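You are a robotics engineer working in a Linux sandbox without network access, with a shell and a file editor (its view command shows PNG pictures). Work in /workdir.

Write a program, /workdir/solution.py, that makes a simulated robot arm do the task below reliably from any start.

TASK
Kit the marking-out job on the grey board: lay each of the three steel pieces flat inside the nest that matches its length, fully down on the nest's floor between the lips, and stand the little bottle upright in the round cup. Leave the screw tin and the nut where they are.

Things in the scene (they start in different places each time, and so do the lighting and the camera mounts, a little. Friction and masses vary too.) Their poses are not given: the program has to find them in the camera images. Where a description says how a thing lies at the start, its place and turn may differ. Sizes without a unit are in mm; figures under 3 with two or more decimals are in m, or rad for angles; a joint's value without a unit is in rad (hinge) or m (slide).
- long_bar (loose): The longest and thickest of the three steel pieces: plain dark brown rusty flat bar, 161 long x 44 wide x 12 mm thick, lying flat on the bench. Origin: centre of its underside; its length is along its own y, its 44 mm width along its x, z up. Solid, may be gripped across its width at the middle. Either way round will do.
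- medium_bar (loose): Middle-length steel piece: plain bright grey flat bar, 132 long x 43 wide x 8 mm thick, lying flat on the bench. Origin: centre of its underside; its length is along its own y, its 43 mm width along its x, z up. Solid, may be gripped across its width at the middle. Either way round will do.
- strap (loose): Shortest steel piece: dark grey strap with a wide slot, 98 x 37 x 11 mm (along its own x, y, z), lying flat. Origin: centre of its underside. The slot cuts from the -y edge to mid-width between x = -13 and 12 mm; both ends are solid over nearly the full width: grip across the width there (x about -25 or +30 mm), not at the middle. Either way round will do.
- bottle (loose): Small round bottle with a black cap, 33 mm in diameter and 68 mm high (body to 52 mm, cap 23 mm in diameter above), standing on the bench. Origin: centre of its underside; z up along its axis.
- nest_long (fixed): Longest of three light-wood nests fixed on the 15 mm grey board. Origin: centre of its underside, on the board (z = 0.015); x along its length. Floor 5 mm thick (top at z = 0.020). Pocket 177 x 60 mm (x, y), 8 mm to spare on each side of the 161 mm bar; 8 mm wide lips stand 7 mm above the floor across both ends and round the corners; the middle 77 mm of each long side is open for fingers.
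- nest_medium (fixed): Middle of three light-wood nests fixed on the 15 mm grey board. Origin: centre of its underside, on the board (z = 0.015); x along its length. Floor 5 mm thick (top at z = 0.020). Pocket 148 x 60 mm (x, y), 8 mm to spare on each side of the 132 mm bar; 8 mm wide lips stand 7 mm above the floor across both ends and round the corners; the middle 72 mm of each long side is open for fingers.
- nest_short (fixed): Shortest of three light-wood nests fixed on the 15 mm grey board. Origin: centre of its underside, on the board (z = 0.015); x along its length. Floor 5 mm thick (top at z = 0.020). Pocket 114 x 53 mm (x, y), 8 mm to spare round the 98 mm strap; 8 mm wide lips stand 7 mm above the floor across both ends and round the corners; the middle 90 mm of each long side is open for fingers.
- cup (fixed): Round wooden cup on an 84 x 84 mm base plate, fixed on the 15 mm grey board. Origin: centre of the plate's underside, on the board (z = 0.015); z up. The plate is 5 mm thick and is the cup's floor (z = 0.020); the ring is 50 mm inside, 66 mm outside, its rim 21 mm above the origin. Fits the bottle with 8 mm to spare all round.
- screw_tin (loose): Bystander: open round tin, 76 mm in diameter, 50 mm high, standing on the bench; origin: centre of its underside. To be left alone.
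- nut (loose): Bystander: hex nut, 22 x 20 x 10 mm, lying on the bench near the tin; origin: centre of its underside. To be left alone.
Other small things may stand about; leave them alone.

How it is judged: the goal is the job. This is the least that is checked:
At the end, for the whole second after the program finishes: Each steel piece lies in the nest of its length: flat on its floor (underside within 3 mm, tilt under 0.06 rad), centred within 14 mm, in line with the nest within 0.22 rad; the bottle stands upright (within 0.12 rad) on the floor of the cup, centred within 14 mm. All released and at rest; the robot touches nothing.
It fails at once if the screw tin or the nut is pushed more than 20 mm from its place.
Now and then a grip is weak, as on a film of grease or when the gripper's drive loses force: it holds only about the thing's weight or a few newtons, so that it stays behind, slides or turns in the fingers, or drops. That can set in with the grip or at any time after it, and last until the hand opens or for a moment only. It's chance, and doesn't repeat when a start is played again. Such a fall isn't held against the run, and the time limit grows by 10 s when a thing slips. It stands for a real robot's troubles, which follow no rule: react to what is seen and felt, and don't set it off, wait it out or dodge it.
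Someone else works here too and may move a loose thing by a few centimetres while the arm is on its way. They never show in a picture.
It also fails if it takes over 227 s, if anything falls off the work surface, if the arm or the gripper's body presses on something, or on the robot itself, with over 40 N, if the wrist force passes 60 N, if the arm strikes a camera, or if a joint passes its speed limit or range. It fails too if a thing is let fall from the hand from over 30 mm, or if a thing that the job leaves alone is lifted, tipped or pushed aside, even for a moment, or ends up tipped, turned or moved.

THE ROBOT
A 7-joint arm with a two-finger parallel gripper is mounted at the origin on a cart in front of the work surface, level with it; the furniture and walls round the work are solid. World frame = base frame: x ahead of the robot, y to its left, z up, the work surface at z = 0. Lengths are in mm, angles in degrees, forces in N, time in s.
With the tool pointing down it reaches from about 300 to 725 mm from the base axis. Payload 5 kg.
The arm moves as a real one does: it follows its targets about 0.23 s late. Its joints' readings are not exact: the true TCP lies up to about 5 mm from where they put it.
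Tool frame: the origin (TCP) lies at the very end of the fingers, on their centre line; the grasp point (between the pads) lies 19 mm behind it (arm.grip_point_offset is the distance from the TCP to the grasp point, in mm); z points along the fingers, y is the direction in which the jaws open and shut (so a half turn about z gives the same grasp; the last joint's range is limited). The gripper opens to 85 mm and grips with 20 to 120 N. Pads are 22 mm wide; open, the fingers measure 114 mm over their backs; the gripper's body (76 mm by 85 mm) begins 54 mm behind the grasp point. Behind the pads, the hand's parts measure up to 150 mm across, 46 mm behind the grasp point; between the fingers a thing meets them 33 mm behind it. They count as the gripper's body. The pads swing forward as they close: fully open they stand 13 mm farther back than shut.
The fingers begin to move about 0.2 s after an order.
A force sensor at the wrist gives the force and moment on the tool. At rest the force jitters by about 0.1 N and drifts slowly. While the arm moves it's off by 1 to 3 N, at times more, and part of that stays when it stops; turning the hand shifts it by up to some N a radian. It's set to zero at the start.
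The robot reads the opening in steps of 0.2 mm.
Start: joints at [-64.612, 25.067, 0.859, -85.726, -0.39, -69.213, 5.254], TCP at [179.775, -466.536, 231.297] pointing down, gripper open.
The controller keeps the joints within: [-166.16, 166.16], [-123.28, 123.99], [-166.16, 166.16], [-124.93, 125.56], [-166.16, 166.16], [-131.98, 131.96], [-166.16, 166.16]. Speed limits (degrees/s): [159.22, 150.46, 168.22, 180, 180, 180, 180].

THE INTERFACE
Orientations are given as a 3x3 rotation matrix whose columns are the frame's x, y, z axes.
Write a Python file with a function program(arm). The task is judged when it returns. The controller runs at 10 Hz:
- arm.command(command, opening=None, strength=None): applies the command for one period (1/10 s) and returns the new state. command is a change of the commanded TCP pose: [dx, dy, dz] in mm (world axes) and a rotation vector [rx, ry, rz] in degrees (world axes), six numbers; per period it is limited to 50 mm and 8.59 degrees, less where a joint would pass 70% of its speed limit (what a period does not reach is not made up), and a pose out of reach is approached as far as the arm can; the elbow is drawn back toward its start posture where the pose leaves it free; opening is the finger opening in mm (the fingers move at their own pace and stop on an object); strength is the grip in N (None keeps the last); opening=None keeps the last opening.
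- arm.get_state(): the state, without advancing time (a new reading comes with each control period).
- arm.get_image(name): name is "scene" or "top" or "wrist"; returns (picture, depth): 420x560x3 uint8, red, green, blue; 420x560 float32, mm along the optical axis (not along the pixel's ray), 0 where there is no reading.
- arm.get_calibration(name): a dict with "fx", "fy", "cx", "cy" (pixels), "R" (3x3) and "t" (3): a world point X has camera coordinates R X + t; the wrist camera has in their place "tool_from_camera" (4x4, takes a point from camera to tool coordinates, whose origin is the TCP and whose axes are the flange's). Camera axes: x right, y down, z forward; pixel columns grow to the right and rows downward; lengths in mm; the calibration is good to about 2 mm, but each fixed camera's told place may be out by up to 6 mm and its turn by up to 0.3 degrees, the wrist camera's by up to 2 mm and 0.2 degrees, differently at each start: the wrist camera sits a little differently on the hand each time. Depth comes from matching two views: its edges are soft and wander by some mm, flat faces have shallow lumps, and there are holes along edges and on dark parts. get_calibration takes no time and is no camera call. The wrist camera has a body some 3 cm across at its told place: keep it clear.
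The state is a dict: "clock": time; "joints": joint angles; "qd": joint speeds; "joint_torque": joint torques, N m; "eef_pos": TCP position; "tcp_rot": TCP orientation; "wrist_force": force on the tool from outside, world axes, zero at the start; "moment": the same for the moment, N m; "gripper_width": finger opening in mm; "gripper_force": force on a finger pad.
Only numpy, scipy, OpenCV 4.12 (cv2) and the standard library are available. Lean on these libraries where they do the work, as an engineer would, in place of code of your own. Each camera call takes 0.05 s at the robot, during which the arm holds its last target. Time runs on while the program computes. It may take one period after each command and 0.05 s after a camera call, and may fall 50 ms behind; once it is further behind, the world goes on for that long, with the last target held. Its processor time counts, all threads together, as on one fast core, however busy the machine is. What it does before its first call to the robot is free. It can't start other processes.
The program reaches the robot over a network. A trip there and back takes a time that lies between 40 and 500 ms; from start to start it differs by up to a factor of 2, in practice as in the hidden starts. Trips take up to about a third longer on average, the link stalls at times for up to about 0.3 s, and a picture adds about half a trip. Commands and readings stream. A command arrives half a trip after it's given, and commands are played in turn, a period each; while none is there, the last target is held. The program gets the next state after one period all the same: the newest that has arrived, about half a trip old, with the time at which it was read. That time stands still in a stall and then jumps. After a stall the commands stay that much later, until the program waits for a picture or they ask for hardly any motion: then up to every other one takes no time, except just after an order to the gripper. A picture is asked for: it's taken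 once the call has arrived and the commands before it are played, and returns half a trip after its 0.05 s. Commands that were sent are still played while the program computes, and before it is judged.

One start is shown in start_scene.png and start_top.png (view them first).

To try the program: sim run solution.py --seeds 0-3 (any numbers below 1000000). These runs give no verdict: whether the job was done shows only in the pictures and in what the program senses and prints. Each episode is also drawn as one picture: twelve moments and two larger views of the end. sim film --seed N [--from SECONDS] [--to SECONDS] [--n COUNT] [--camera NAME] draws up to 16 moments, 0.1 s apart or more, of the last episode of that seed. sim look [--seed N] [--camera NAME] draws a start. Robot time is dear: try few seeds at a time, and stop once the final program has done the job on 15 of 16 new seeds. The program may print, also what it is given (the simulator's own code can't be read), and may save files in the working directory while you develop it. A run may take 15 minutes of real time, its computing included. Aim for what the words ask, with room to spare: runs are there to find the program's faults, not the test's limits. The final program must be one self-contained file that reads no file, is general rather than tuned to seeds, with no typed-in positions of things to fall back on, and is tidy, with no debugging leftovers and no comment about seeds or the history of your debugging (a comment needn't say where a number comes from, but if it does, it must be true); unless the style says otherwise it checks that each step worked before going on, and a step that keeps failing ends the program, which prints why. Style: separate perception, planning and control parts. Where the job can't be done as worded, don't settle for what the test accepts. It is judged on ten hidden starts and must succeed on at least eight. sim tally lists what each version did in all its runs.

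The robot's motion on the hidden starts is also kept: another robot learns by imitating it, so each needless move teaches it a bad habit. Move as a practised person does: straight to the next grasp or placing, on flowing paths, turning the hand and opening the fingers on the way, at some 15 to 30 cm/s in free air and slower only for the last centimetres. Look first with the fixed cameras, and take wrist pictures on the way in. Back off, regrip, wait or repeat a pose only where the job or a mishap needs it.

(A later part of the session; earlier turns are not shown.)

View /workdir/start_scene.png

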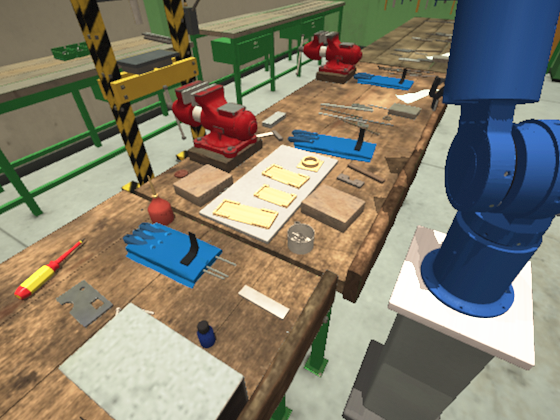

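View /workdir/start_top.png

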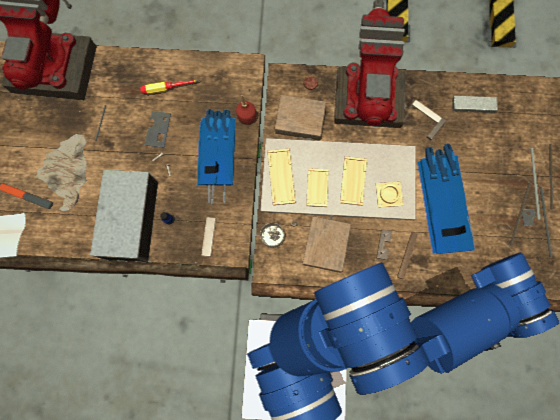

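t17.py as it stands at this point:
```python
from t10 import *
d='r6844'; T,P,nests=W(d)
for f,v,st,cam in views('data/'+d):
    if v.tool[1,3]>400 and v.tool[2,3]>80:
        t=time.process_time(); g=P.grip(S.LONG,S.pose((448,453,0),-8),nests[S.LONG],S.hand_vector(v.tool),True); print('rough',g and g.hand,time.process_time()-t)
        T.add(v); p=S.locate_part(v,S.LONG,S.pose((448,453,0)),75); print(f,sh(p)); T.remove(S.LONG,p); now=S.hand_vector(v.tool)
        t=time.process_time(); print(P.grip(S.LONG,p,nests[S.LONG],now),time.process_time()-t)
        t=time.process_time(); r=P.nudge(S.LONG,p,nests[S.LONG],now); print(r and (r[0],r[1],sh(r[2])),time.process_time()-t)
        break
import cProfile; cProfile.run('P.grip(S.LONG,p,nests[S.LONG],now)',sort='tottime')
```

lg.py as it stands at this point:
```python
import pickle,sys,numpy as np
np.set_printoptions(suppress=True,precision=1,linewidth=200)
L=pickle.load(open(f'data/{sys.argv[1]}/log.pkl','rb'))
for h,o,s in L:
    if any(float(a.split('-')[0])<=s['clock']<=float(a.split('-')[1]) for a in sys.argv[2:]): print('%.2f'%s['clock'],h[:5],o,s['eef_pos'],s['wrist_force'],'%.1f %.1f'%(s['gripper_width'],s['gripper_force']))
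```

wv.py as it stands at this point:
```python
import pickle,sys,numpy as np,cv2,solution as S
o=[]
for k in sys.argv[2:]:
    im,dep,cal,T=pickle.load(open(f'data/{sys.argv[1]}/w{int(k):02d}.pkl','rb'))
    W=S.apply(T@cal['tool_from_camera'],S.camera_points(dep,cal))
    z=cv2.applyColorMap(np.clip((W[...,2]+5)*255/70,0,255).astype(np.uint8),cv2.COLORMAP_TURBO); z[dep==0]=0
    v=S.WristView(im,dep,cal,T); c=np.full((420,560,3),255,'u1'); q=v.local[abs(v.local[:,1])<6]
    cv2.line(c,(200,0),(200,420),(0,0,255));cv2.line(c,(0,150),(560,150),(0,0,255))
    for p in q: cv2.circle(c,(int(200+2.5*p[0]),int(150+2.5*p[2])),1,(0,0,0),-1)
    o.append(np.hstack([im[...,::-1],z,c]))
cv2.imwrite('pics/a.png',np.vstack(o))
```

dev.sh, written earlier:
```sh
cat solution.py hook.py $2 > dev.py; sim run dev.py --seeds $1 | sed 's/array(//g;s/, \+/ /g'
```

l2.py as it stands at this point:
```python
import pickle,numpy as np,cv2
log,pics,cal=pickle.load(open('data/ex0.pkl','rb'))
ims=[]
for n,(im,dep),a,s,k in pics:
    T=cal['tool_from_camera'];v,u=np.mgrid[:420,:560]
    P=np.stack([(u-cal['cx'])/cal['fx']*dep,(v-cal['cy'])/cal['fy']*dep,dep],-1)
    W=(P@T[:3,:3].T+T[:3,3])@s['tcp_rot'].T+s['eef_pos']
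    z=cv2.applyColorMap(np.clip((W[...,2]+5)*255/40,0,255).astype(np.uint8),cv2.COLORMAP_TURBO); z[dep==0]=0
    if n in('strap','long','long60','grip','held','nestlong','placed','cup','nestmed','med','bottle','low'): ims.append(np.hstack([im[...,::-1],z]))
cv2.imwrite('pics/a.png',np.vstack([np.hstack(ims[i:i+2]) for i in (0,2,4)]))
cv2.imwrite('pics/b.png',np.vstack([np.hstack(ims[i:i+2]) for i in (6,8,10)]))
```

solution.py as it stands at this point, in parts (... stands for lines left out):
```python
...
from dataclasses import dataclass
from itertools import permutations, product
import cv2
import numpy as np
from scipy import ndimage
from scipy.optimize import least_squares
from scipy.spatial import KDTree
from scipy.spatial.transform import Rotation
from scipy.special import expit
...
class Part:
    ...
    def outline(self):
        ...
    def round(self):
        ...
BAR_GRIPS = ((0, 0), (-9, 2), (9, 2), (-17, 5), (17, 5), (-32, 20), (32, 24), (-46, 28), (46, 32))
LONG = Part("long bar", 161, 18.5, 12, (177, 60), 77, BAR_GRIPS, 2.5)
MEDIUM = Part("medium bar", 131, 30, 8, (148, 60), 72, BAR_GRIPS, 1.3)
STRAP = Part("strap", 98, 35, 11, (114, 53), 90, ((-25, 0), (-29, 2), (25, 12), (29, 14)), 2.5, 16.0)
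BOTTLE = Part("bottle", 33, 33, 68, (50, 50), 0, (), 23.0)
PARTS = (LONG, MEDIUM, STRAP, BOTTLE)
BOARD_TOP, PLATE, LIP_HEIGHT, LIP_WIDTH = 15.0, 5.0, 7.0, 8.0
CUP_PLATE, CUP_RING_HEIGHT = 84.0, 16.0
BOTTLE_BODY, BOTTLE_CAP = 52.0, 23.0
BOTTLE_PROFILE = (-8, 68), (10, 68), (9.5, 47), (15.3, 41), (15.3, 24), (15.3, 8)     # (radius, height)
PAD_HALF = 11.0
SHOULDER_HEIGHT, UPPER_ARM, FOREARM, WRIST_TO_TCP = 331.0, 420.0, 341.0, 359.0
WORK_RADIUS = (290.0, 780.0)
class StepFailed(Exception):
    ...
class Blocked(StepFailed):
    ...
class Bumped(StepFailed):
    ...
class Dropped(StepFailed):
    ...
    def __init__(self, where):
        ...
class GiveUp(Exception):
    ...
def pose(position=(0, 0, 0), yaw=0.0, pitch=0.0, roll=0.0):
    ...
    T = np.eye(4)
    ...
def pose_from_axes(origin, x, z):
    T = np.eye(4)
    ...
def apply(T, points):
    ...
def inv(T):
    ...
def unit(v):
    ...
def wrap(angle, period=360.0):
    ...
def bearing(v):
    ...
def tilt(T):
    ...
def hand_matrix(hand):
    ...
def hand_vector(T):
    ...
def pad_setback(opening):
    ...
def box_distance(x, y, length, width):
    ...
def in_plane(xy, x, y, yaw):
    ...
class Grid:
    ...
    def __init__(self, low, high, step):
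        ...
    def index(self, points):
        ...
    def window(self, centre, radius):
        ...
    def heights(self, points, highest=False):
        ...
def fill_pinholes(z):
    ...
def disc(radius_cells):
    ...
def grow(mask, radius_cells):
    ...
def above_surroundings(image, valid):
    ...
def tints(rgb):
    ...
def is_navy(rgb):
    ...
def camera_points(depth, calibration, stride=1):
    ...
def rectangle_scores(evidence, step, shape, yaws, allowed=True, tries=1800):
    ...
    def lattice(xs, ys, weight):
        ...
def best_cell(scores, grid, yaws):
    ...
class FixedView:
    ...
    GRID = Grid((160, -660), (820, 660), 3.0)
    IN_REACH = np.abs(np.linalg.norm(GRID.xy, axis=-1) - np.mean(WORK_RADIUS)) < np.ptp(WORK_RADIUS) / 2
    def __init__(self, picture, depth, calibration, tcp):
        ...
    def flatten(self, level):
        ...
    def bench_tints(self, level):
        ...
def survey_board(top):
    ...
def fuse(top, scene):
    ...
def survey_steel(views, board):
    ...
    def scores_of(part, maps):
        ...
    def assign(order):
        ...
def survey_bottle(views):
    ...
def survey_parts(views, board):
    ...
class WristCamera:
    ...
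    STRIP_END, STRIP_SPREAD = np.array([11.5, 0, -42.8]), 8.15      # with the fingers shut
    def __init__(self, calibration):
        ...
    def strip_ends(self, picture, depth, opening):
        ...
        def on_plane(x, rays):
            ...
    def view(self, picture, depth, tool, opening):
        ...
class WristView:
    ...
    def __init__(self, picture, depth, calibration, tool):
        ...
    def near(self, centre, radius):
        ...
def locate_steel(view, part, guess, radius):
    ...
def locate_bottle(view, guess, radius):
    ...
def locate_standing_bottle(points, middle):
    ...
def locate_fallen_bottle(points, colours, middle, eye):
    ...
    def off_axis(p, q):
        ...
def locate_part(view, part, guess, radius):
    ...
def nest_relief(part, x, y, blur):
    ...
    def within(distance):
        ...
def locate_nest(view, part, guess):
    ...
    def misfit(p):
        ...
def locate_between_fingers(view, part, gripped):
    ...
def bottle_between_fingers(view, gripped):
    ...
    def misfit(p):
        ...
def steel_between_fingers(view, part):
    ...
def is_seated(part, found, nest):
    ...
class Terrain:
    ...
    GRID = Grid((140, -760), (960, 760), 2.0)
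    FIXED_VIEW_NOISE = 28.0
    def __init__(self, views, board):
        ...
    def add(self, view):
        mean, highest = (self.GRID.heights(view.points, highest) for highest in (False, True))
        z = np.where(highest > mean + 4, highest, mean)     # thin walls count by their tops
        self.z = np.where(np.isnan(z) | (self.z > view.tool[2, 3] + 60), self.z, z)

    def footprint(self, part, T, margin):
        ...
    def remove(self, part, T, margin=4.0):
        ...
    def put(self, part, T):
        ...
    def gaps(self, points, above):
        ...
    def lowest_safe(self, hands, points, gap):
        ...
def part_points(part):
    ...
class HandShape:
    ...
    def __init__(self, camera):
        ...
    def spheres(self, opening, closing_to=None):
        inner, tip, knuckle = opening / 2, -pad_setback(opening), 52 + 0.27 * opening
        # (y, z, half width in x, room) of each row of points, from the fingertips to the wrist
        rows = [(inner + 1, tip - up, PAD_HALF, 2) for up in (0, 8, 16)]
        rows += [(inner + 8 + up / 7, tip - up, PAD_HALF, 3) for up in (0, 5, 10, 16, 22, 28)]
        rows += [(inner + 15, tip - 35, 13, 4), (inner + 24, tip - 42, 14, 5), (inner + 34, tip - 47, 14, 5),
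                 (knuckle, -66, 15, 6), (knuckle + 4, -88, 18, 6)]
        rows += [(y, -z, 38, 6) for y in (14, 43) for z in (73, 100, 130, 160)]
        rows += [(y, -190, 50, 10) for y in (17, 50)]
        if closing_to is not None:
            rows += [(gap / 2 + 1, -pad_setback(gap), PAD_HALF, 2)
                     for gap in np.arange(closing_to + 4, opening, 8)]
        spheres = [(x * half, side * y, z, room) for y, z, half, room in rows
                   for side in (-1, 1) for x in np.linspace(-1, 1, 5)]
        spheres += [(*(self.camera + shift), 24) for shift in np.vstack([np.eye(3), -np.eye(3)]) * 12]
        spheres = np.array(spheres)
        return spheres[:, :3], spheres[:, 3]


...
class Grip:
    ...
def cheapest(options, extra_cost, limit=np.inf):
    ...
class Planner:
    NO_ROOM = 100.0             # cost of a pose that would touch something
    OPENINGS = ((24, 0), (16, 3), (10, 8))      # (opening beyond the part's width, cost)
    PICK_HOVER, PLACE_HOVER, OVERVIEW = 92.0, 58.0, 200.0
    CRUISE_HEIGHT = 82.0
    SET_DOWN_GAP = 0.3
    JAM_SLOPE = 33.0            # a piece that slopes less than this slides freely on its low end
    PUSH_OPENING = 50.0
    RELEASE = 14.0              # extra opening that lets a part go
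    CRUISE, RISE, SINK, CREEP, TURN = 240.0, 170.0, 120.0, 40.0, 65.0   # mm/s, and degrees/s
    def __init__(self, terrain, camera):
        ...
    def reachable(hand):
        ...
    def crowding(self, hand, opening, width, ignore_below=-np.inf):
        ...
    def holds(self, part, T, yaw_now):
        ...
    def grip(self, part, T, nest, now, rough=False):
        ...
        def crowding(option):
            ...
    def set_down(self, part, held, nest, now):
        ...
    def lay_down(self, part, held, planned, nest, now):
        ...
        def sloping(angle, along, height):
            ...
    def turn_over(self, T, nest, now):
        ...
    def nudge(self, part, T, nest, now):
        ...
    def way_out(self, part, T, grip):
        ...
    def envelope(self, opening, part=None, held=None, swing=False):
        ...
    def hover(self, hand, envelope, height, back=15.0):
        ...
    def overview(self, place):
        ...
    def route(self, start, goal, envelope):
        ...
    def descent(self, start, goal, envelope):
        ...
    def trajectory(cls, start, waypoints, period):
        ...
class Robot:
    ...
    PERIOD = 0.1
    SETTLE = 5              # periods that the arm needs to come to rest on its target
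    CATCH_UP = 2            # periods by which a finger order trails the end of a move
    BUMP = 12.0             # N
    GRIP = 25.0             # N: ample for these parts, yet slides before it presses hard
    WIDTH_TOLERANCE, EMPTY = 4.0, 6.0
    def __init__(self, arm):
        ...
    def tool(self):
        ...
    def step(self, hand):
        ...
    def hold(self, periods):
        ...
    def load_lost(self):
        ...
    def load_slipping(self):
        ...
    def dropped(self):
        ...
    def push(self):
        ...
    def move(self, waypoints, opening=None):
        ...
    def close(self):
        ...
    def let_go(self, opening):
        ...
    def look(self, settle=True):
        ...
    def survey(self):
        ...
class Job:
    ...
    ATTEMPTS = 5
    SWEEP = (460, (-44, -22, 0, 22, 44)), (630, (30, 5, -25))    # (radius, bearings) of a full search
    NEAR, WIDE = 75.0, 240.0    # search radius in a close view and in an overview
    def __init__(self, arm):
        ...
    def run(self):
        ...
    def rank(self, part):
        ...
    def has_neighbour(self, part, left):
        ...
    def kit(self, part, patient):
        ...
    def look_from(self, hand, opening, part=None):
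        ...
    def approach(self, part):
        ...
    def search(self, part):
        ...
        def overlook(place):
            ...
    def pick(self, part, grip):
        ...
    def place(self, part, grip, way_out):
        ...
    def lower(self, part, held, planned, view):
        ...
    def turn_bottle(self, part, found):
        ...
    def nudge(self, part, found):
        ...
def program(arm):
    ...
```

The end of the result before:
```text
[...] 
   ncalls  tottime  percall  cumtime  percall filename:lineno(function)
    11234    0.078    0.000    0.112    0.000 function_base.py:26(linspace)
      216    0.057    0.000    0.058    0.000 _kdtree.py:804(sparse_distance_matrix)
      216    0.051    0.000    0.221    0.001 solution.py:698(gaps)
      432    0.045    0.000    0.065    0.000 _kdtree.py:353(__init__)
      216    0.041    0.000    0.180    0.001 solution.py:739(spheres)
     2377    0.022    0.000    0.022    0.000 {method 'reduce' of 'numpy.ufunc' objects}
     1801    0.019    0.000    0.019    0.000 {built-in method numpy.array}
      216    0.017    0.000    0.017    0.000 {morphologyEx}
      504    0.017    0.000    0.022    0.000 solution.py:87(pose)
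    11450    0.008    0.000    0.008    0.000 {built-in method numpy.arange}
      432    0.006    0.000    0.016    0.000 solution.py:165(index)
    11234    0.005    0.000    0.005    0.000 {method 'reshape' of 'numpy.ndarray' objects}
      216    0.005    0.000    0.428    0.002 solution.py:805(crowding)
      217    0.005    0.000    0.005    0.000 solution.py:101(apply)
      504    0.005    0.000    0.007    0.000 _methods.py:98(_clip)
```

```bash
cd /workdir && cat > e6.py <<'E'
exec(open('ed.py').read())
rep("for x in np.linspace(-1, 1, 5)]","for x in (-1, -0.5, 0, 0.5, 1)]")
save()
E
python e6.py; sed -i '$d' t17.py; cat >> t17.py <<'E'
import cv2
cr=P.crowding
def c(h,*a):
    r=cr(h,*a)
    if a[0]==50:
        pts,room=P.shape.spheres(50); w=S.apply(S.hand_matrix(h),pts); g=T.gaps(w,max(w[:,2].min()-.5,a[2]))/room; k=g.argmin(); print(h,round(r),pts[k],w[k])
    return r
P.crowding=c
for dd in (15,30,50):
  for side in(1,-1): print(dd,side,T.gaps(np.vstack([S.apply(p@S.pose((0,side*x,0)),S.part_points(S.LONG)) for x in np.arange(10,dd+13,6)]),p[2,3]+4).min(), P.grip(S.LONG,p@S.pose((0,side*dd,0)),nests[S.LONG],now) is not None)
P.nudge(S.LONG,p,nests[S.LONG],now)
z=T.z[T.GRID.window(p[:,3],200)]; cv2.imwrite('pics/a.png',cv2.resize(cv2.applyColorMap(np.uint8(np.clip((z+5)*4,0,255)),cv2.COLORMAP_TURBO)[::-1,::-1],None,fx=4,fy=4,interpolation=0))
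E
python t17.py
```

View /workdir/pics/a.png

```text
rough [448.  453.    2.4  -8.    0.   -0. ] 0.34184757499999985
data/r6844/w07.pkl [459.8 451.6  -1.6  -6.5   0.    0. ]
None 0.28179559200000037
None 0.44841322800000016
15 1 5.101384340864934 False
15 -1 22.18995815262466 True
30 1 0.0 False
30 -1 22.18995815262466 True
50 1 0.0 False
50 -1 22.18995815262466 True
[457.  427.5  -2.6  83.5   0.   -0. ] 14 [  84.8    8.8 -130.5] [475.4 510.8 127.9]
[458.  436.5  -2.6  83.5   0.   -0. ] 13 [  84.8    8.8 -130.5] [476.5 519.7 127.9]
[459.1 445.4  -2.6  83.5   0.   -0. ] 14 [  84.8    8.8 -130.5] [477.5 528.7 127.9]
[460.1 454.3  -2.6  83.5   0.   -0. ] 13 [  84.8    8.8 -130.5] [478.5 537.6 127.9]
[457.  427.5  -2.6 -96.5   0.   -0. ] 0 [-38.  14. -73.] [447.4 466.9  70.4]
[458.  436.5  -2.6 -96.5   0.   -0. ] 0 [-38.  43. -73.] [419.7 479.1  70.4]
[459.1 445.4  -2.6 -96.5   0.   -0. ] 0 [-38.  43. -73.] [420.7 488.1  70.4]
[460.1 454.3  -2.6 -96.5   0.   -0. ] 5 [-38.  43. -73.] [421.7 497.   70.4]
[456.8 425.5  -0.6  83.5 -10.   -0. ] 130 [  84.8    8.8 -130.5] [477.6 530.  113.2]
[457.8 434.5  -0.6  83.5 -10.   -0. ] 130 [  84.8    8.8 -130.5] [478.7 538.9 113.2]
[458.8 443.4  -0.6  83.5 -10.   -0. ] 130 [  84.8    8.8 -130.5] [479.7 547.9 113.2]
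[459.9 452.3  -0.6  83.5 -10.   -0. ] 130 [ 38. -14. -73.] [451.7 503.7  64.7]
[456.8 425.5  -0.6 -96.5  10.   -0. ] 0 [ -38.   43. -130.] [420.9 490.  120.8]
[457.8 434.5  -0.6 -96.5  10.   -0. ] 0 [ -38.   43. -130.] [421.9 499.  120.8]
[458.8 443.4  -0.6 -96.5  10.   -0. ] 117 [ -38.   43. -100.] [422.4 502.7  91.3]
[459.9 452.3  -0.6 -96.5  10.   -0. ] 130 [-38.  14. -73.] [451.7 503.7  64.7]
[462.5 475.7  -2.6  83.5   0.   -0. ] 130 [  5.5 -26.   -3.5] [437.3 484.1   0.9]
[461.5 466.8  -2.6  83.5   0.   -0. ] 130 [ 38. -14. -73.] [451.9 506.1  70.4]
[460.5 457.8  -2.6  83.5   0.   -0. ] 122 [ 38. -43. -73.] [422.1 500.5  70.4]
[459.5 448.9  -2.6  83.5   0.   -0. ] 13 [  84.8    8.8 -130.5] [477.9 532.1 127.9]
[462.8 477.7  -0.6  83.5  10.   -0. ] 130 [  5.5 -26.  -11.5] [437.3 484.1  11.7]
[461.8 468.8  -0.6  83.5  10.   -0. ] 11 [ 38. -43. -73.] [421.9 498.3  77.9]
[460.7 459.8  -0.6  83.5  10.   -0. ] 0 [  84.8    8.8 -130.5] [476.4 519.3 142.6]
[459.7 450.9  -0.6  83.5  10.   -0. ] 0 [  84.8    8.8 -130.5] [475.4 510.3 142.6]
[463.  479.5   1.4  83.5  20.   -0. ] 130 [  5.5 -26.  -11.5] [437.3 483.7  14.1]
[462.  470.5   1.4  83.5  20.   -0. ] 6 [ 11.  -26.   -3.5] [437.2 482.6   8.4]
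[460.9 461.6   1.4  83.5  20.   -0. ] 0 [  84.8    8.8 -130.5] [473.7 495.4 153. ]
[459.9 452.7   1.4  83.5  20.   -0. ] 0 [  84.8    8.8 -130.5] [472.6 486.5 153. ]
[463.2 481.1   3.4  83.5  30.   -0. ] 130 [  5.5 -26.  -11.5] [437.2 483.1  16.1]
[462.1 472.2   3.4  83.5  30.   -0. ] 10 [ 11.  -26.   -3.5] [437.2 482.9  11.9]
[461.1 463.3   3.4  83.5  30.   -0. ] 0 [ 11.  -33.   -3.5] [429.2 474.8  11.9]
[460.1 454.3   3.4  83.5  30.   -0. ] 0 [ 11.  -33.   -3.5] [428.2 465.8  11.9]
[462.5 475.7  -2.6  83.5   0.   -0. ] 130 [  5.5 -26.   -3.5] [437.3 484.1   0.9]
[460.9 461.8  -2.6  83.5   0.   -0. ] 130 [ 38. -14. -73.] [451.4 501.1  70.4]
[459.4 447.9  -2.6  83.5   0.   -0. ] 13 [  84.8    8.8 -130.5] [477.8 531.1 127.9]
[457.8 434.   -2.6  83.5   0.   -0. ] 13 [  84.8    8.8 -130.5] [476.2 517.2 127.9]
[462.8 477.7  -0.6  83.5  10.   -0. ] 130 [  5.5 -26.  -11.5] [437.3 484.1  11.7]
[461.2 463.8  -0.6  83.5  10.   -0. ] 0 [  84.8    8.8 -130.5] [476.9 523.3 142.6]
[459.6 449.9  -0.6  83.5  10.   -0. ] 0 [  84.8    8.8 -130.5] [475.3 509.4 142.6]
[458.  436.   -0.6  83.5  10.   -0. ] 0 [  84.8    8.8 -130.5] [473.7 495.4 142.6]
[463.  479.5   1.4  83.5  20.   -0. ] 130 [  5.5 -26.  -11.5] [437.3 483.7  14.1]
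[461.4 465.6   1.4  83.5  20.   -0. ] 0 [  84.8    8.8 -130.5] [474.1 499.4 153. ]
[459.8 451.7   1.4  83.5  20.   -0. ] 0 [  84.8    8.8 -130.5] [472.5 485.5 153. ]
[458.2 437.8   1.4  83.5  20.   -0. ] 0 [  96.8    8.8 -142.5] [471.7 478.7 168.4]
[463.2 481.1   3.4  83.5  30.   -0. ] 130 [  5.5 -26.  -11.5] [437.2 483.1  16.1]
[461.6 467.2   3.4  83.5  30.   -0. ] 0 [  96.8    8.8 -142.5] [471.7 478.7 175.2]
[460.  453.3   3.4  83.5  30.   -0. ] 0 [ 11.  -33.   -3.5] [428.1 464.8  11.9]
[458.4 439.4   3.4  83.5  30.   -0. ] 0 [-11.  -26.   -3.5] [431.3 431.2   0.9]
[462.5 475.7  -2.6  83.5   0.   -0. ] 130 [  5.5 -26.   -3.5] [437.3 484.1   0.9]
[460.2 455.2  -2.6  83.5   0.   -0. ] 13 [  84.8    8.8 -130.5] [478.6 538.4 127.9]
[457.8 434.6  -2.6  83.5   0.   -0. ] 13 [  84.8    8.8 -130.5] [476.2 517.9 127.9]
[455.5 414.1  -2.6  83.5   0.   -0. ] 13 [  84.8    8.8 -130.5] [473.9 497.4 127.9]
[462.8 477.7  -0.6  83.5  10.   -0. ] 130 [  5.5 -26.  -11.5] [437.3 484.1  11.7]
[460.4 457.2  -0.6  83.5  10.   -0. ] 0 [  84.8    8.8 -130.5] [476.1 516.6 142.6]
[458.1 436.7  -0.6  83.5  10.   -0. ] 0 [  84.8    8.8 -130.5] [473.7 496.1 142.6]
[455.7 416.1  -0.6  83.5  10.   -0. ] 0 [  96.8    8.8 -142.5] [472.5 485.2 156.5]
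[463.  479.5   1.4  83.5  20.   -0. ] 130 [  5.5 -26.  -11.5] [437.3 483.7  14.1]
[460.6 459.    1.4  83.5  20.   -0. ] 0 [  84.8    8.8 -130.5] [473.4 492.8 153. ]
[458.3 438.4   1.4  83.5  20.   -0. ] 0 [  96.8    8.8 -142.5] [471.8 479.4 168.4]
[455.9 417.9   1.4  83.5  20.   -0. ] 0 [-11.  -26.   -3.5] [428.8 409.4   0.9]
[463.2 481.1   3.4  83.5  30.   -0. ] 130 [  5.5 -26.  -11.5] [437.2 483.1  16.1]
[460.8 460.6   3.4  83.5  30.   -0. ] 0 [ 11.  -33.   -3.5] [428.9 472.1  11.9]
[458.5 440.1   3.4  83.5  30.   -0. ] 0 [-11.  -26.   -3.5] [431.3 431.8   0.9]
[456.1 419.5   3.4  83.5  30.   -0. ] 0 [-11.  -26.   -3.5] [429.  411.3   0.9]
```

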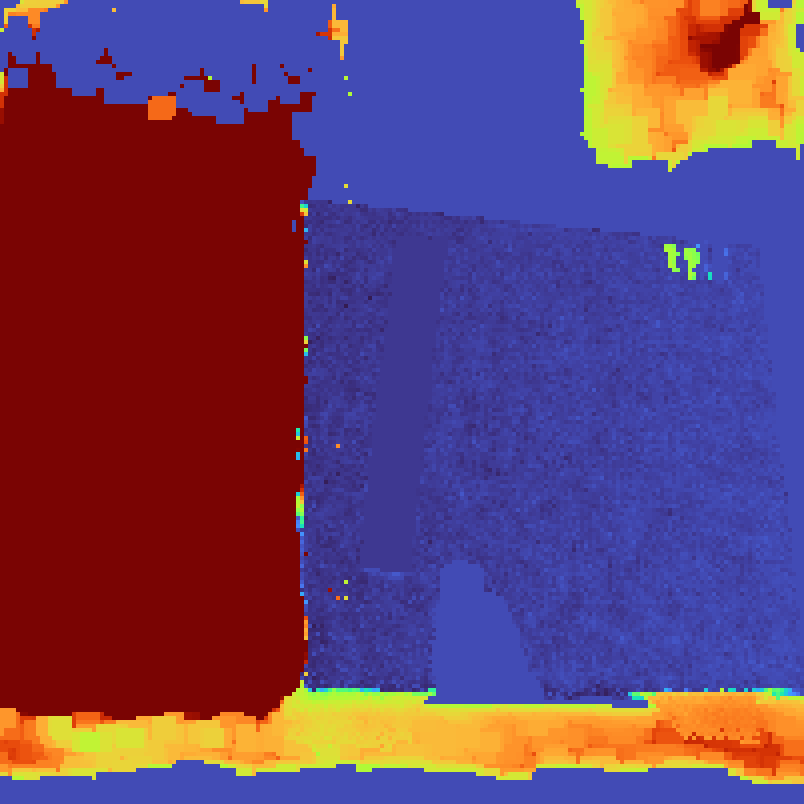

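```bash
cd /workdir && cat > e7.py <<'E'
exec(open('ed.py').read())
rep('''     # thin walls count by their tops
''','''     # thin walls count by their tops
        pinholes = np.isnan(z) & ~np.isnan(fill_pinholes(z))
        z[pinholes] = cv2.dilate(np.nan_to_num(z, nan=-99), np.ones((3, 3), np.uint8))[pinholes]
''')
save()
E
python e7.py; python t17.py | head -4; bash dev.sh 104,100
```

```text
rough [448.  453.    2.4  -8.    0.   -0. ] 0.4158037710000002
data/r6844/w07.pkl [459.8 451.6  -1.6  -6.5   0.    0. ]
None 0.37934395100000007
(array([463. , 479.5,   1.4,  83.5,  20. ,  -0. ]), array([459.9, 452.7,   1.4,  83.5,  20. ,  -0. ]), array([457.2, 428.8,  -1.6,  -6.5,   0. ,   0. ])) 0.6432400469999999
seed 104: stopped at 45.39 s: the force at the wrist passed 60 N (45.39 s 2.33 s of it while the program computed)
  peaks (forces smoothed over 0.04 s; joint_speed as a share of its limit): {'wrist_N': 63.3 'joint_speed': 0.43}
  printed:
    data/r6844
      4.4 locate_part ('medium bar' [ 395.2 -348.1 -1.3 -16.5 0.  0. ]) [ 4.2 -6.1]))
       grip [ 364.5 -339.     0.8  -16.5    8.    -0. ] 54 held [  31.4   -0.     6.5    0.    -8.  -180. ]
      6.7   width 28.905 push 1.5
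      9.4 locate_between_fingers [ 29.6   0.   10.9   0.  -13.4 180. ]
      9.4 locate_nest ([ 625.  -295.4 17.5 -1.8 0.  0. ]) [ 6.  -4.4]))
     11.8 locate_between_fingers [ 30.    0.   18.4   0.   -8.6 180. ]
       seated True [ 1.8 -0.4  0.6  0.   0.5 -0. ]
    medium bar: in place
     16.1 locate_part ('strap' [493.1 321.7 -1.5 -0.1 0.  0. ]) [ 9.1 -2.3]))
       grip [468.1 321.7  -0.3  -0.1   0.   -0. ] 59 held [  25.    -0.     1.2    0.     0.  -180. ]
     18.4   width 33.825 push 13.3
       way out [ 0. 30.  3.]
    strap: it slipped from the fingers
     21.6 locate_part ('strap' [493.9 336.1 -1.3 -3.2 0.  0. ]) [ 0.8 14.5]))
       grip [469.  337.5  -0.1  -3.2   0.   -0. ] 59 held [  25.    -0.     1.2    0.     0.  -180. ]
     23.9   width 33.825 push 16.7
       way out [10.  17.3  3. ]
     28.4 locate_between_fingers [ 24.    0.    3.1   0.   -0.6 180. ]
     28.4 locate_nest ([ 585.4 -167.6 18.4 0.8 0.  0. ]) [ 5.4 -5.6]))
     30.9 locate_between_fingers [ 24.5   0.    3.6   0.   -0.3 180. ]
       seated True [0.9 0.3 0.  0.  0.2 0. ]
    strap: in place
     35.5 locate_part ('long bar' [459.9 451.5 -1.8 -6.6 0.  0. ]) [11.9 -1.5]))
     43.2 locate_part ('long bar' [455.  423.6 -5.7 -6.5 0.  0. ]) [-2.3 -5. ]))
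       grip [455.  423.6  -3.4  -6.5   0.   -0. ] 42.5 held [   0.    -0.     2.4    0.     0.  -180. ]
seed 100: ran (47.37 s 1.07 s of it while the program computed)
  peaks (forces smoothed over 0.04 s; joint_speed as a share of its limit): {'wrist_N': 53.25 'joint_speed': 0.26}
  printed:
    data/r48632
      3.9 locate_part ('medium bar' [ 393.  -354.7 -0.9 7.  0.  0. ]) [-1.  5.3]))
       grip [ 393.  -354.7   -0.4    7.     0.    -0. ] 54 held [   0.    -0.     0.5    0.     0.  -180. ]
      6.0   width 28.905 push 3.1
      9.2 locate_between_fingers [  0.4   0.    1.8   0.   -0.3 180. ]
      9.2 locate_nest ([629.9 -41.3 18.7 8.3 0.  0. ]) [1.9 6.7]))
     11.4 locate_between_fingers [  1.6   0.    2.7   0.   -0.5 180. ]
       seated True [ 1.4 -1.   0.1 -0.   0.5 -0.1]
    medium bar: in place
     14.8 locate_part ('strap' [440.1 293.6 -1.  -22.6 0.  0. ]) [4.1 8.6]))
       grip [417.  303.2   0.2 -22.6   0.   -0. ] 59 held [  25.    -0.     1.2    0.     0.  -180. ]
     17.0   width 33.825 push 23.3
     19.9 locate_between_fingers [ 26.6   0.    2.6   0.   -1.2 180. ]
     19.9 locate_nest ([599.5 83.7 19.1 -4.5 0.  0. ]) [4.5 5.7]))
     22.2 locate_between_fingers [ 26.8   0.    3.3   0.   -0.4 180. ]
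       seated True [ 0.6 -0.8 -0.2 -0.   0.2 -0.1]
    strap: in place
     25.3 locate_part ('long bar' [439.2 414.3 -0.9 4.9 0.  0. ]) [3.2 6.3]))
       grip [439.2 414.3   1.4   4.9   0.   -0. ] 42.5 held [   0.    -0.     2.4    0.     0.  -180. ]
     27.5   width 19.064999999999998 push 11.7
     32.2 locate_between_fingers [ -2.4   0.    4.2   0.   -0.3 180. ]
     32.2 locate_nest ([ 618.6 -308.8 18.7 -9.7 0.  0. ]) [-0.4 6.2]))
     34.4 locate_between_fingers [ -2.4   0.    5.    0.   -0.3 180. ]
       seated True [ 0.4  0.8 -0.1  0.1  0.3  0. ]
    long bar: in place
     37.2 locate_part ('bottle' [ 345.5 -271.4 -1.1 0.  0.  0. ]) [-3.5 7.6]))
       grip [ 345.5 -271.4   21.9  -39.7   -0.    -0. ] 57 held [  0.   -0.   23.  -39.7   0.  180. ]
     39.5   width 31.775 push 23.4
     42.6 locate_between_fingers [  0.    0.   23.5   0.    0.  180. ]
     42.6 locate_nest ([ 681.4 -153.3 17.9 -89.4 0.  0. ]) [2.4 5.7]))
     44.9 locate_between_fingers [  0.5   0.   23.5   0.    0.  180. ]
       seated True [ 0.6 -0.2 -0.3 45.   0.  -0.1]
    bottle: in place
seed 100 drawn picture: /workdir/pics/film_37_100.png
seed 104 drawn picture: /workdir/pics/film_37_104.png
2 run
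```

```bash
cd /workdir && python - <<'E'
import pickle,numpy as np
for d in ('r48632','r6844'):
  L=pickle.load(open(f'data/{d}/log.pkl','rb'))
  print(d,[(round(s['clock'],1),int(np.linalg.norm(s['wrist_force']))) for h,o,s in L if np.linalg.norm(s['wrist_force'])>12])
E
python lg.py r6844 18-20.2 36-43.5; python lg.py r48632 16-17.6 38.5-40.2
```

```bash
cd /workdir && python wv.py r6844 4 5 9
```

View /workdir/pics/a.png

```text
r48632 [(17.0, 23), (17.1, 25), (17.2, 28), (17.3, 31), (17.4, 35), (39.5, 23), (39.6, 32), (39.7, 40), (39.8, 48), (39.9, 53)]
r6844 [(18.4, 13), (18.5, 15), (23.9, 16), (23.9, 20), (24.1, 20), (24.1, 20), (24.2, 20), (24.4, 24), (24.4, 24), (24.6, 24), (24.6, 24)]
18.07 [468.1 321.7   1.   -0.1   0. ] 0 [469.5 323.3   1.6] [-0.1 -0.1  0. ] 59.0 0.0
18.18 [468.1 321.7   1.   -0.1   0. ] 0 [468.7 322.7   1.1] [-0.4  0.3 -0.2] 59.0 0.0
18.28 [468.1 321.7   1.   -0.1   0. ] 0 [468.3 322.4   0.9] [-0.3  0.3 -0.1] 45.7 0.0
18.38 [468.1 321.7   1.   -0.1   0. ] 0 [468.4 322.3   1. ] [-0.2 -0.8 13.3] 33.8 25.8
18.48 [468.1 321.7   1.2  -0.1   0. ] 0 [468.3 322.4   1. ] [-0.1 -0.3 15.7] 33.8 26.1
18.58 [468.1 321.7   1.8  -0.1   0. ] 0 [468.2 322.3   0.9] [-0.3  0.2 -1.4] 33.8 25.5
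18.68 [468.1 322.7   2.5  -0.1   0. ] 0 [468.2 322.3   0.8] [-0.2  0.6 -0.3] 34.6 4.7
18.78 [468.1 325.7   3.3  -0.1   0. ] 0 [468.2 322.3   0.9] [-0.2  0.6 -0.2] 34.6 4.7
18.88 [468.1 330.6   3.8  -0.1   0. ] 0 [468.2 322.4   0.8] [-0.   0.7 -0.5] 34.6 4.5
18.98 [468.1 337.4   4.5  -0.1   0. ] 0 [468.2 322.4   0.8] [ 0.   0.6 -0.4] 34.6 4.5
19.08 [468.1 343.9   7.5  -0.1   0. ] 0 [468.2 322.3   0.9] [-0.3  0.8 -0.2] 34.6 4.5
19.18 [468.1 348.4  14.8  -0.1   0. ] 0 [467.4 321.6   0.8] [0.3 1.  0.1] 34.6 4.6
19.28 [468.1 350.9  26.4  -0.1   0. ] 0 [466.9 321.5   1.7] [-0.3 -1.  -0.4] 34.6 4.6
19.38 [468.1 351.7  41.6  -0.1   0. ] 0 [469.2 327.    5. ] [-0.5 -0.2 -0.1] 34.6 2.3
19.48 [468.4 349.5  57.2  -0.1   0. ] 0 [470.7 333.8   8.2] [-0.4 -0.5  4.1] 33.2 4.5
19.57 [469.4 342.1  69.6  -0.1   0. ] 0 [470.3 338.8  10.7] [-0.1  0.2 -0.6] 18.9 0.0
19.68 [470.5 334.1  75.   -0.1   0. ] 0 [467.2 343.6  13.7] [-0.5  0.3 -0.9] 1.4 0.0
19.78 [471.  330.8  77.2  -0.1   0. ] 0 [464.9 346.5  21. ] [-0.5 -0.  -0.6] 0.0 0.0
19.88 [471.  330.8  77.2  -0.1   0. ] 0 [466.  348.2  34.9] [-0.1  0.2 -0.4] 0.0 0.0
19.98 [471.  330.8  77.2  -0.1   0. ] 0 [467.8 348.6  53.9] [-0.4  0.3 -0.5] 0.0 0.0
20.07 [469.9 330.2  78.1  -0.1   0. ] 0 [470.6 346.1  67. ] [-0.8  0.5  0.1] 0.0 0.0
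20.18 [466.5 328.5  80.8  -0.1   0. ] 0 [473.8 340.9  75.9] [ 0.4 -0.2  0.7] 0.0 0.0
36.17 [433.2 454.7 116.2  -5.6   0.1] 50.0 [433.  454.4 115.6] [-0.4  0.5  0.1] 42.4 0.0
36.27 [433.8 455.1 119.1  -3.9   0.5] 50.0 [433.  454.4 115.6] [-0.1  0.3 -0.2] 42.4 0.0
36.38 [434.9 456.  122.9  -0.7   1.2] 50.0 [433.  454.4 115.6] [-0.1  0.4 -0.2] 42.4 0.0
36.47 [436.5 457.4 127.4   4.1   2.3] 50.0 [433.  454.4 115.6] [-0.   0.2 -0. ] 42.4 0.0
36.58 [438.4 459.  131.2  10.    3.6] 50.0 [433.1 454.4 115.6] [ 0.1  0.5 -0.2] 43.0 0.0
36.67 [440.5 460.7 133.6  16.2   5. ] 50.0 [433.6 454.5 115.7] [-0.1  0.5 -0.2] 50.0 0.0
36.77 [442.6 462.5 135.   22.5   6.4] 50.0 [434.7 454.9 116.6] [ 0.6  0.4 -0.6] 50.0 0.0
36.88 [444.7 464.2 135.6  28.7   7.8] 50.0 [435.  453.8 119.8] [-0.6 -0.3  0.2] 50.0 0.0
36.97 [446.8 465.9 135.8  35.    9.2] 50.0 [436.6 454.7 123.4] [ 0.2  1.  -0.5] 50.0 0.0
37.07 [448.9 467.7 135.7  41.2  10.6] 50.0 [438.1 456.7 127.1] [-0.2  0.4 -0.2] 50.0 0.0
37.17 [451.  469.4 135.6  47.5  12. ] 50.0 [438.7 460.1 129.9] [0.1 0.6 0.1] 50.0 0.0
37.27 [453.1 471.1 135.2  53.7  13.4] 50.0 [439.6 462.9 131.5] [-0.9  0.4 -0.1] 50.0 0.0
37.38 [455.2 472.8 134.7  60.   14.7] 50.0 [441.4 464.7 132.3] [-0.4  0.  -0.3] 50.0 0.0
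37.48 [457.3 474.6 133.8  66.2  16.1] 50.0 [443.6 466.3 132.7] [-0.9  0.4 -0.2] 50.0 0.0
37.58 [459.4 476.3 132.1  72.3  17.5] 50.0 [445.6 468.  132.7] [-0.1  0.5 -0.5] 50.0 0.0
37.67 [461.1 477.7 128.5  77.3  18.6] 50.0 [448.5 469.2 132.8] [ 0.1  0.3 -0.6] 50.0 0.0
37.77 [462.3 478.6 122.2  80.9  19.4] 50.0 [451.1 470.6 132.6] [-0.3  0.4 -0.7] 50.0 0.0
37.87 [462.9 479.2 113.3  82.8  19.9] 50.0 [452.8 472.2 132. ] [-0.3  0.4  0.7] 50.0 0.0
37.97 [463.1 479.4 102.4  83.4  20. ] 50.0 [454.7 473.9 131. ] [-0.8  0.2  0.4] 50.0 0.0
38.08 [463.1 479.4  90.6  83.4  20. ] 50.0 [457.1 475.7 129.3] [-0.8 -0.2  0. ] 50.0 0.0
38.17 [463.1 479.4  78.8  83.4  20. ] 50.0 [460.2 477.6 129.1] [-0.4  0.6  0.4] 50.0 0.0
38.27 [463.1 479.4  67.   83.4  20. ] 50.0 [463.2 479.1 126.5] [-0.3 -0.4  0.6] 50.0 0.0
38.37 [463.1 479.4  55.1  83.4  20. ] 50.0 [464.4 479.7 119.3] [0.2 0.1 1. ] 50.0 0.0
38.47 [463.1 479.4  43.3  83.4  20. ] 50.0 [463.5 481.4 108.8] [-0.5  0.5  0.7] 50.0 0.0
38.57 [463.1 479.4  31.7  83.4  20. ] 50.0 [462.6 483.5  97. ] [-0.5  1.7  0.4] 50.0 0.0
38.67 [463.1 479.4  21.2  83.4  20. ] 50.0 [463.7 480.4  82.2] [-1.   0.5  0.6] 50.0 0.0
38.77 [463.1 479.4  12.8  83.4  20. ] 50.0 [464.3 478.3  69. ] [-0.2  0.5  0.9] 50.0 0.0
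38.88 [463.1 479.2   6.7  83.4  20. ] 50.0 [463.6 478.8  56.9] [ 0.  -0.2  0.7] 50.0 0.0
38.97 [463.1 478.9   3.4  83.4  20. ] 50.0 [462.8 479.7  46.5] [-0.1  0.2  0.4] 50.0 0.0
39.08 [463.  478.2   1.8  83.4  20. ] 50.0 [462.7 479.8  34.6] [-0.4  0.9 -0.2] 50.0 0.0
39.17 [462.8 476.9   1.2  83.4  20. ] 50.0 [462.7 479.   24.1] [-0.1  1.   0.3] 50.0 0.0
39.27 [462.6 474.7   1.2  83.4  20. ] 50.0 [462.1 478.2  15.1] [-0.4  0.7 -0.4] 50.0 0.0
39.38 [462.3 471.8   1.2  83.4  20. ] 50.0 [461.1 477.5   8.4] [-0.1  0.1 -0.4] 50.0 0.0
39.48 [461.8 468.2   1.2  83.4  20. ] 50.0 [460.6 476.9   4.2] [-0.7  0.2 -0.1] 50.0 0.0
39.58 [461.4 464.3   1.2  83.4  20. ] 50.0 [460.5 476.1   2.2] [-0.4  0.6  0.2] 50.0 0.1
39.67 [460.9 460.4   1.2  83.4  20. ] 50.0 [461.4 475.7   2. ] [-0.8  1.3  0.1] 50.0 0.3
39.77 [460.5 456.9   1.2  83.4  20. ] 50.0 [462.5 474.7   2. ] [-1.2  1.2  0.2] 50.0 0.3
39.88 [460.3 454.5   1.2  83.4  20. ] 50.0 [463.5 473.7   2. ] [-0.5  1.6  0.9] 50.0 0.5
39.97 [460.1 453.    1.2  83.4  20. ] 50.0 [462.  471.6   0.4] [0.6 2.4 2.8] 50.0 1.1
40.08 [460.  452.5   1.2  83.4  20. ] 50.0 [458.1 466.5  -2. ] [-0.6  1.3  2.3] 50.0 1.0
40.17 [460.  452.5   3.2  83.4  20. ] 50.0 [458.2 461.9  -1. ] [-0.7  1.   0.1] 50.0 0.2
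40.27 [460.  452.5   9.3  83.4  20. ] 50.0 [459.8 458.    0.8] [-0.4  0.8 -0.1] 50.0 0.3
40.38 [459.9 452.4  18.4  82.8  19.9] 50.0 [460.6 455.2   1.8] [-0.4  0.9 -0.3] 50.0 0.3
40.47 [459.5 451.9  28.9  80.9  19.4] 50.0 [460.5 453.6   1.9] [-0.6  0.9 -0.1] 50.0 0.3
40.58 [458.8 451.   38.5  77.4  18.7] 50.0 [461.  452.3   2.2] [-0.8  0.5 -0.4] 50.0 0.2
40.67 [457.9 449.8  45.2  72.4  17.5] 34.5 [462.6 451.6   4.6] [-0.4  0.4 -0.6] 50.0 0.0
40.77 [456.7 448.3  50.2  66.4  16.2] 34.5 [462.  449.4   9.4] [-0.2  0.1 -0.2] 50.0 0.0
40.88 [455.5 446.8  54.8  60.4  14.9] 34.5 [460.  448.3  16.9] [ 0.1 -0.6 -0.7] 50.0 0.0
40.98 [454.3 445.3  59.5  54.3  13.5] 34.5 [459.9 448.9  27. ] [-0.3  0.4 -0. ] 50.0 0.0
41.08 [453.1 443.8  64.1  48.2  12.2] 34.5 [459.7 448.6  36.2] [-0.8  0.4  0.3] 50.0 0.0
41.17 [451.9 442.3  68.4  42.1  10.8] 34.5 [458.8 447.2  43.3] [ 0.3  0.6 -0.6] 36.7 0.0
41.27 [450.7 440.8  72.3  36.    9.5] 34.5 [457.7 445.8  49.8] [-0.3  0.5 -0.2] 34.4 0.0
41.38 [449.5 439.4  75.7  29.9   8.1] 34.5 [457.3 445.8  58.8] [-0.4 -0.5  0. ] 34.4 0.0
41.48 [448.3 437.9  78.7  23.9   6.8] 34.5 [456.4 445.5  65.9] [-0.6 -0.2  0.5] 34.4 0.0
41.58 [447.2 436.4  81.5  17.8   5.4] 34.5 [454.9 444.2  70.4] [-0.2  0.1  0.2] 34.4 0.0
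41.67 [446.  434.9  84.3  11.7   4.1] 34.5 [453.5 442.8  74.3] [-0.6 -0.3  0. ] 34.4 0.0
41.77 [444.8 433.4  87.    5.6   2.7] 34.5 [452.2 441.5  78.1] [-0.5  0.1 -0. ] 34.4 0.0
41.88 [443.7 432.   89.4   0.3   1.5] 34.5 [451.1 440.2  81.8] [-0.6  0.3  0.2] 34.4 0.0
41.97 [443.  431.1  91.2  -3.5   0.7] 34.5 [450.  439.   84.7] [-0.5  1.3  0.1] 34.4 0.0
42.07 [442.5 430.5  92.2  -5.8   0.2] 34.5 [448.8 437.5  87.7] [-0.5  0.9  0.4] 34.4 0.0
42.08 [442.4 430.4  92.5  -6.6   0. ] 34.5 [448.6 437.3  88.1] [-0.5  0.7 -0. ] 34.4 0.0
42.27 [442.4 430.4  92.5  -6.6   0. ] 34.5 [443.8 437.4  93.2] [-0.4  0.6  0.2] 34.4 0.0
42.38 [442.4 430.4  92.5  -6.6   0. ] 34.5 [443.2 436.1  95.6] [ 0.1  0.3 -0.5] 34.4 0.0
42.48 [442.4 430.4  92.5  -6.6   0. ] 34.5 [444.  433.9  97.5] [ 0.1 -0.  -0. ] 34.4 0.0
42.58 [442.4 430.4  92.5  -6.6   0. ] 34.5 [444.9 431.   99.2] [-0.6  0.7  0.6] 34.4 0.0
42.67 [442.4 430.4  92.5  -6.6   0. ] 34.5 [445.3 429.5 100. ] [0.1 0.  0.4] 34.4 0.0
16.02 [417.  303.2   0.6 -22.6   0. ] 59 [416.7 302.8  21.8] [ 0.8  0.3 -0.1] 59.0 0.0
16.12 [417.  303.2   0.2 -22.6   0. ] 59 [417.3 303.1  14.4] [0.1 0.3 0.1] 59.0 0.0
16.22 [417.  303.2   0.2 -22.6   0. ] 59 [416.9 302.9   8.6] [ 0.4  0.2 -0.1] 59.0 0.0
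16.32 [417.  303.2   0.2 -22.6   0. ] 59 [417.  302.9   5. ] [0.4 0.2 0. ] 59.0 0.0
16.41 [417.  303.2   0.6 -22.6   0. ] 0 [417.1 303.    3.1] [0.2 0.4 0.2] 59.0 0.0
16.52 [417.  303.2   1.1 -22.6   0. ] 0 [417.3 303.    1.9] [0.4 0.4 0.4] 59.0 0.0
16.61 [417.  303.2   1.5 -22.6   0. ] 0 [417.3 303.    1.5] [0.4 0.5 0.4] 59.0 0.0
16.72 [417.  303.2   1.5 -22.6   0. ] 0 [417.2 303.    1.3] [0.5 0.4 0.3] 59.0 0.0
16.82 [417.  303.2   1.5 -22.6   0. ] 0 [417.2 302.9   1.2] [ 0.4  0.4 -0. ] 49.6 0.0
16.92 [417.  303.2   1.5 -22.6   0. ] 0 [417.2 302.9   1.1] [2.6 4.3 4.7] 34.6 6.6
17.02 [417.  303.2   1.5 -22.6   0. ] 0 [417.2 302.8   1.1] [-4.8 -0.6 22.8] 33.8 26.3
17.12 [417.  303.2   3.6 -22.6   0. ] 0 [417.3 302.8   1.1] [-5.5 -0.7 24.9] 33.8 26.5
17.22 [417.  303.2   9.8 -22.6   0. ] 0 [417.4 302.9   1.1] [-5.8 -1.  27.5] 33.8 26.8
17.32 [417.  303.2  20.2 -22.6   0. ] 0 [417.4 302.9   1.1] [-6.7 -1.4 30.3] 33.8 27.0
17.41 [417.  303.2  34.7 -22.6   0. ] 0 [417.4 302.9   1. ] [-8.8 -2.  34.2] 33.8 27.5
17.52 [417.4 302.5  50.8 -22.5   0. ] 0 [417.6 303.    1.2] [-2.4 -0.8 10.8] 33.8 25.1
38.52 [ 345.5 -271.4   22.3  -39.7   -0. ] 57 [ 346.1 -272.6   47.6] [0.1 0.4 0.2] 57.0 0.0
38.62 [ 345.5 -271.4   21.9  -39.7   -0. ] 57 [ 346.6 -273.5   40.1] [ 0.2  0.1 -0.1] 57.0 0.0
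38.73 [ 345.5 -271.4   21.9  -39.7   -0. ] 57 [ 344.8 -273.3   32.7] [-0.3  0.2  0.3] 57.0 0.0
38.83 [ 345.5 -271.4   21.9  -39.7   -0. ] 57 [ 344.5 -272.7   28. ] [ 0.1 -0.2 -0.2] 57.0 0.0
38.92 [ 345.5 -271.4   22.3  -39.7   -0. ] 0 [ 345.7 -271.7   25.2] [ 0.4 -0.2 -0.2] 57.0 0.0
39.02 [ 345.5 -271.4   22.8  -39.7   -0. ] 0 [ 346.2 -271.4   23.8] [0.3 0.2 0.2] 57.0 0.0
39.12 [ 345.5 -271.4   23.2  -39.7   -0. ] 0 [ 346.1 -271.3   23.2] [0.7 0.3 0.2] 57.0 0.0
39.23 [ 345.5 -271.4   23.2  -39.7   -0. ] 0 [ 345.9 -271.4   23. ] [ 0.1  0.3 -0.1] 57.0 0.0
39.33 [ 345.5 -271.4   23.2  -39.7   -0. ] 0 [ 345.7 -271.4   22.7] [ 0.4  0.5 -0.1] 48.8 0.0
39.42 [ 345.5 -271.4   23.2  -39.7   -0. ] 0 [ 345.5 -271.4   22.6] [0.3 1.6 0.3] 33.8 0.2
39.52 [ 345.5 -271.4   23.2  -39.7   -0. ] 0 [ 345.5 -271.6   22.5] [-0.4  5.1 23.4] 31.8 24.9
39.62 [ 345.5 -271.4   25.3  -39.7   -0. ] 0 [ 345.6 -271.7   22.5] [-1.7  7.  31.8] 31.8 25.6
39.73 [ 345.5 -271.4   31.7  -39.7   -0. ] 0 [ 345.7 -271.7   22.4] [-2.8  8.7 39.2] 31.8 26.3
39.82 [ 345.5 -271.4   42.2  -39.7   -0. ] 0 [ 345.6 -271.8   22.3] [-1.8  9.7 47.7] 31.8 27.0
39.92 [ 346.7 -270.9   56.2  -39.7   -0. ] 0 [ 345.6 -271.8   22.2] [-1.1 10.3 52.9] 31.8 27.5
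40.02 [ 352.  -268.9   69.4  -39.7   -0. ] 0 [ 345.9 -272.1   22.9] [-0.1  0.2 -1.2] 31.8 24.8
40.12 [ 362.8 -264.8   78.8  -39.7   -0. ] 0 [ 344.5 -271.3   26.2] [ 0.4 -0.1 -1.7] 31.8 24.9
```

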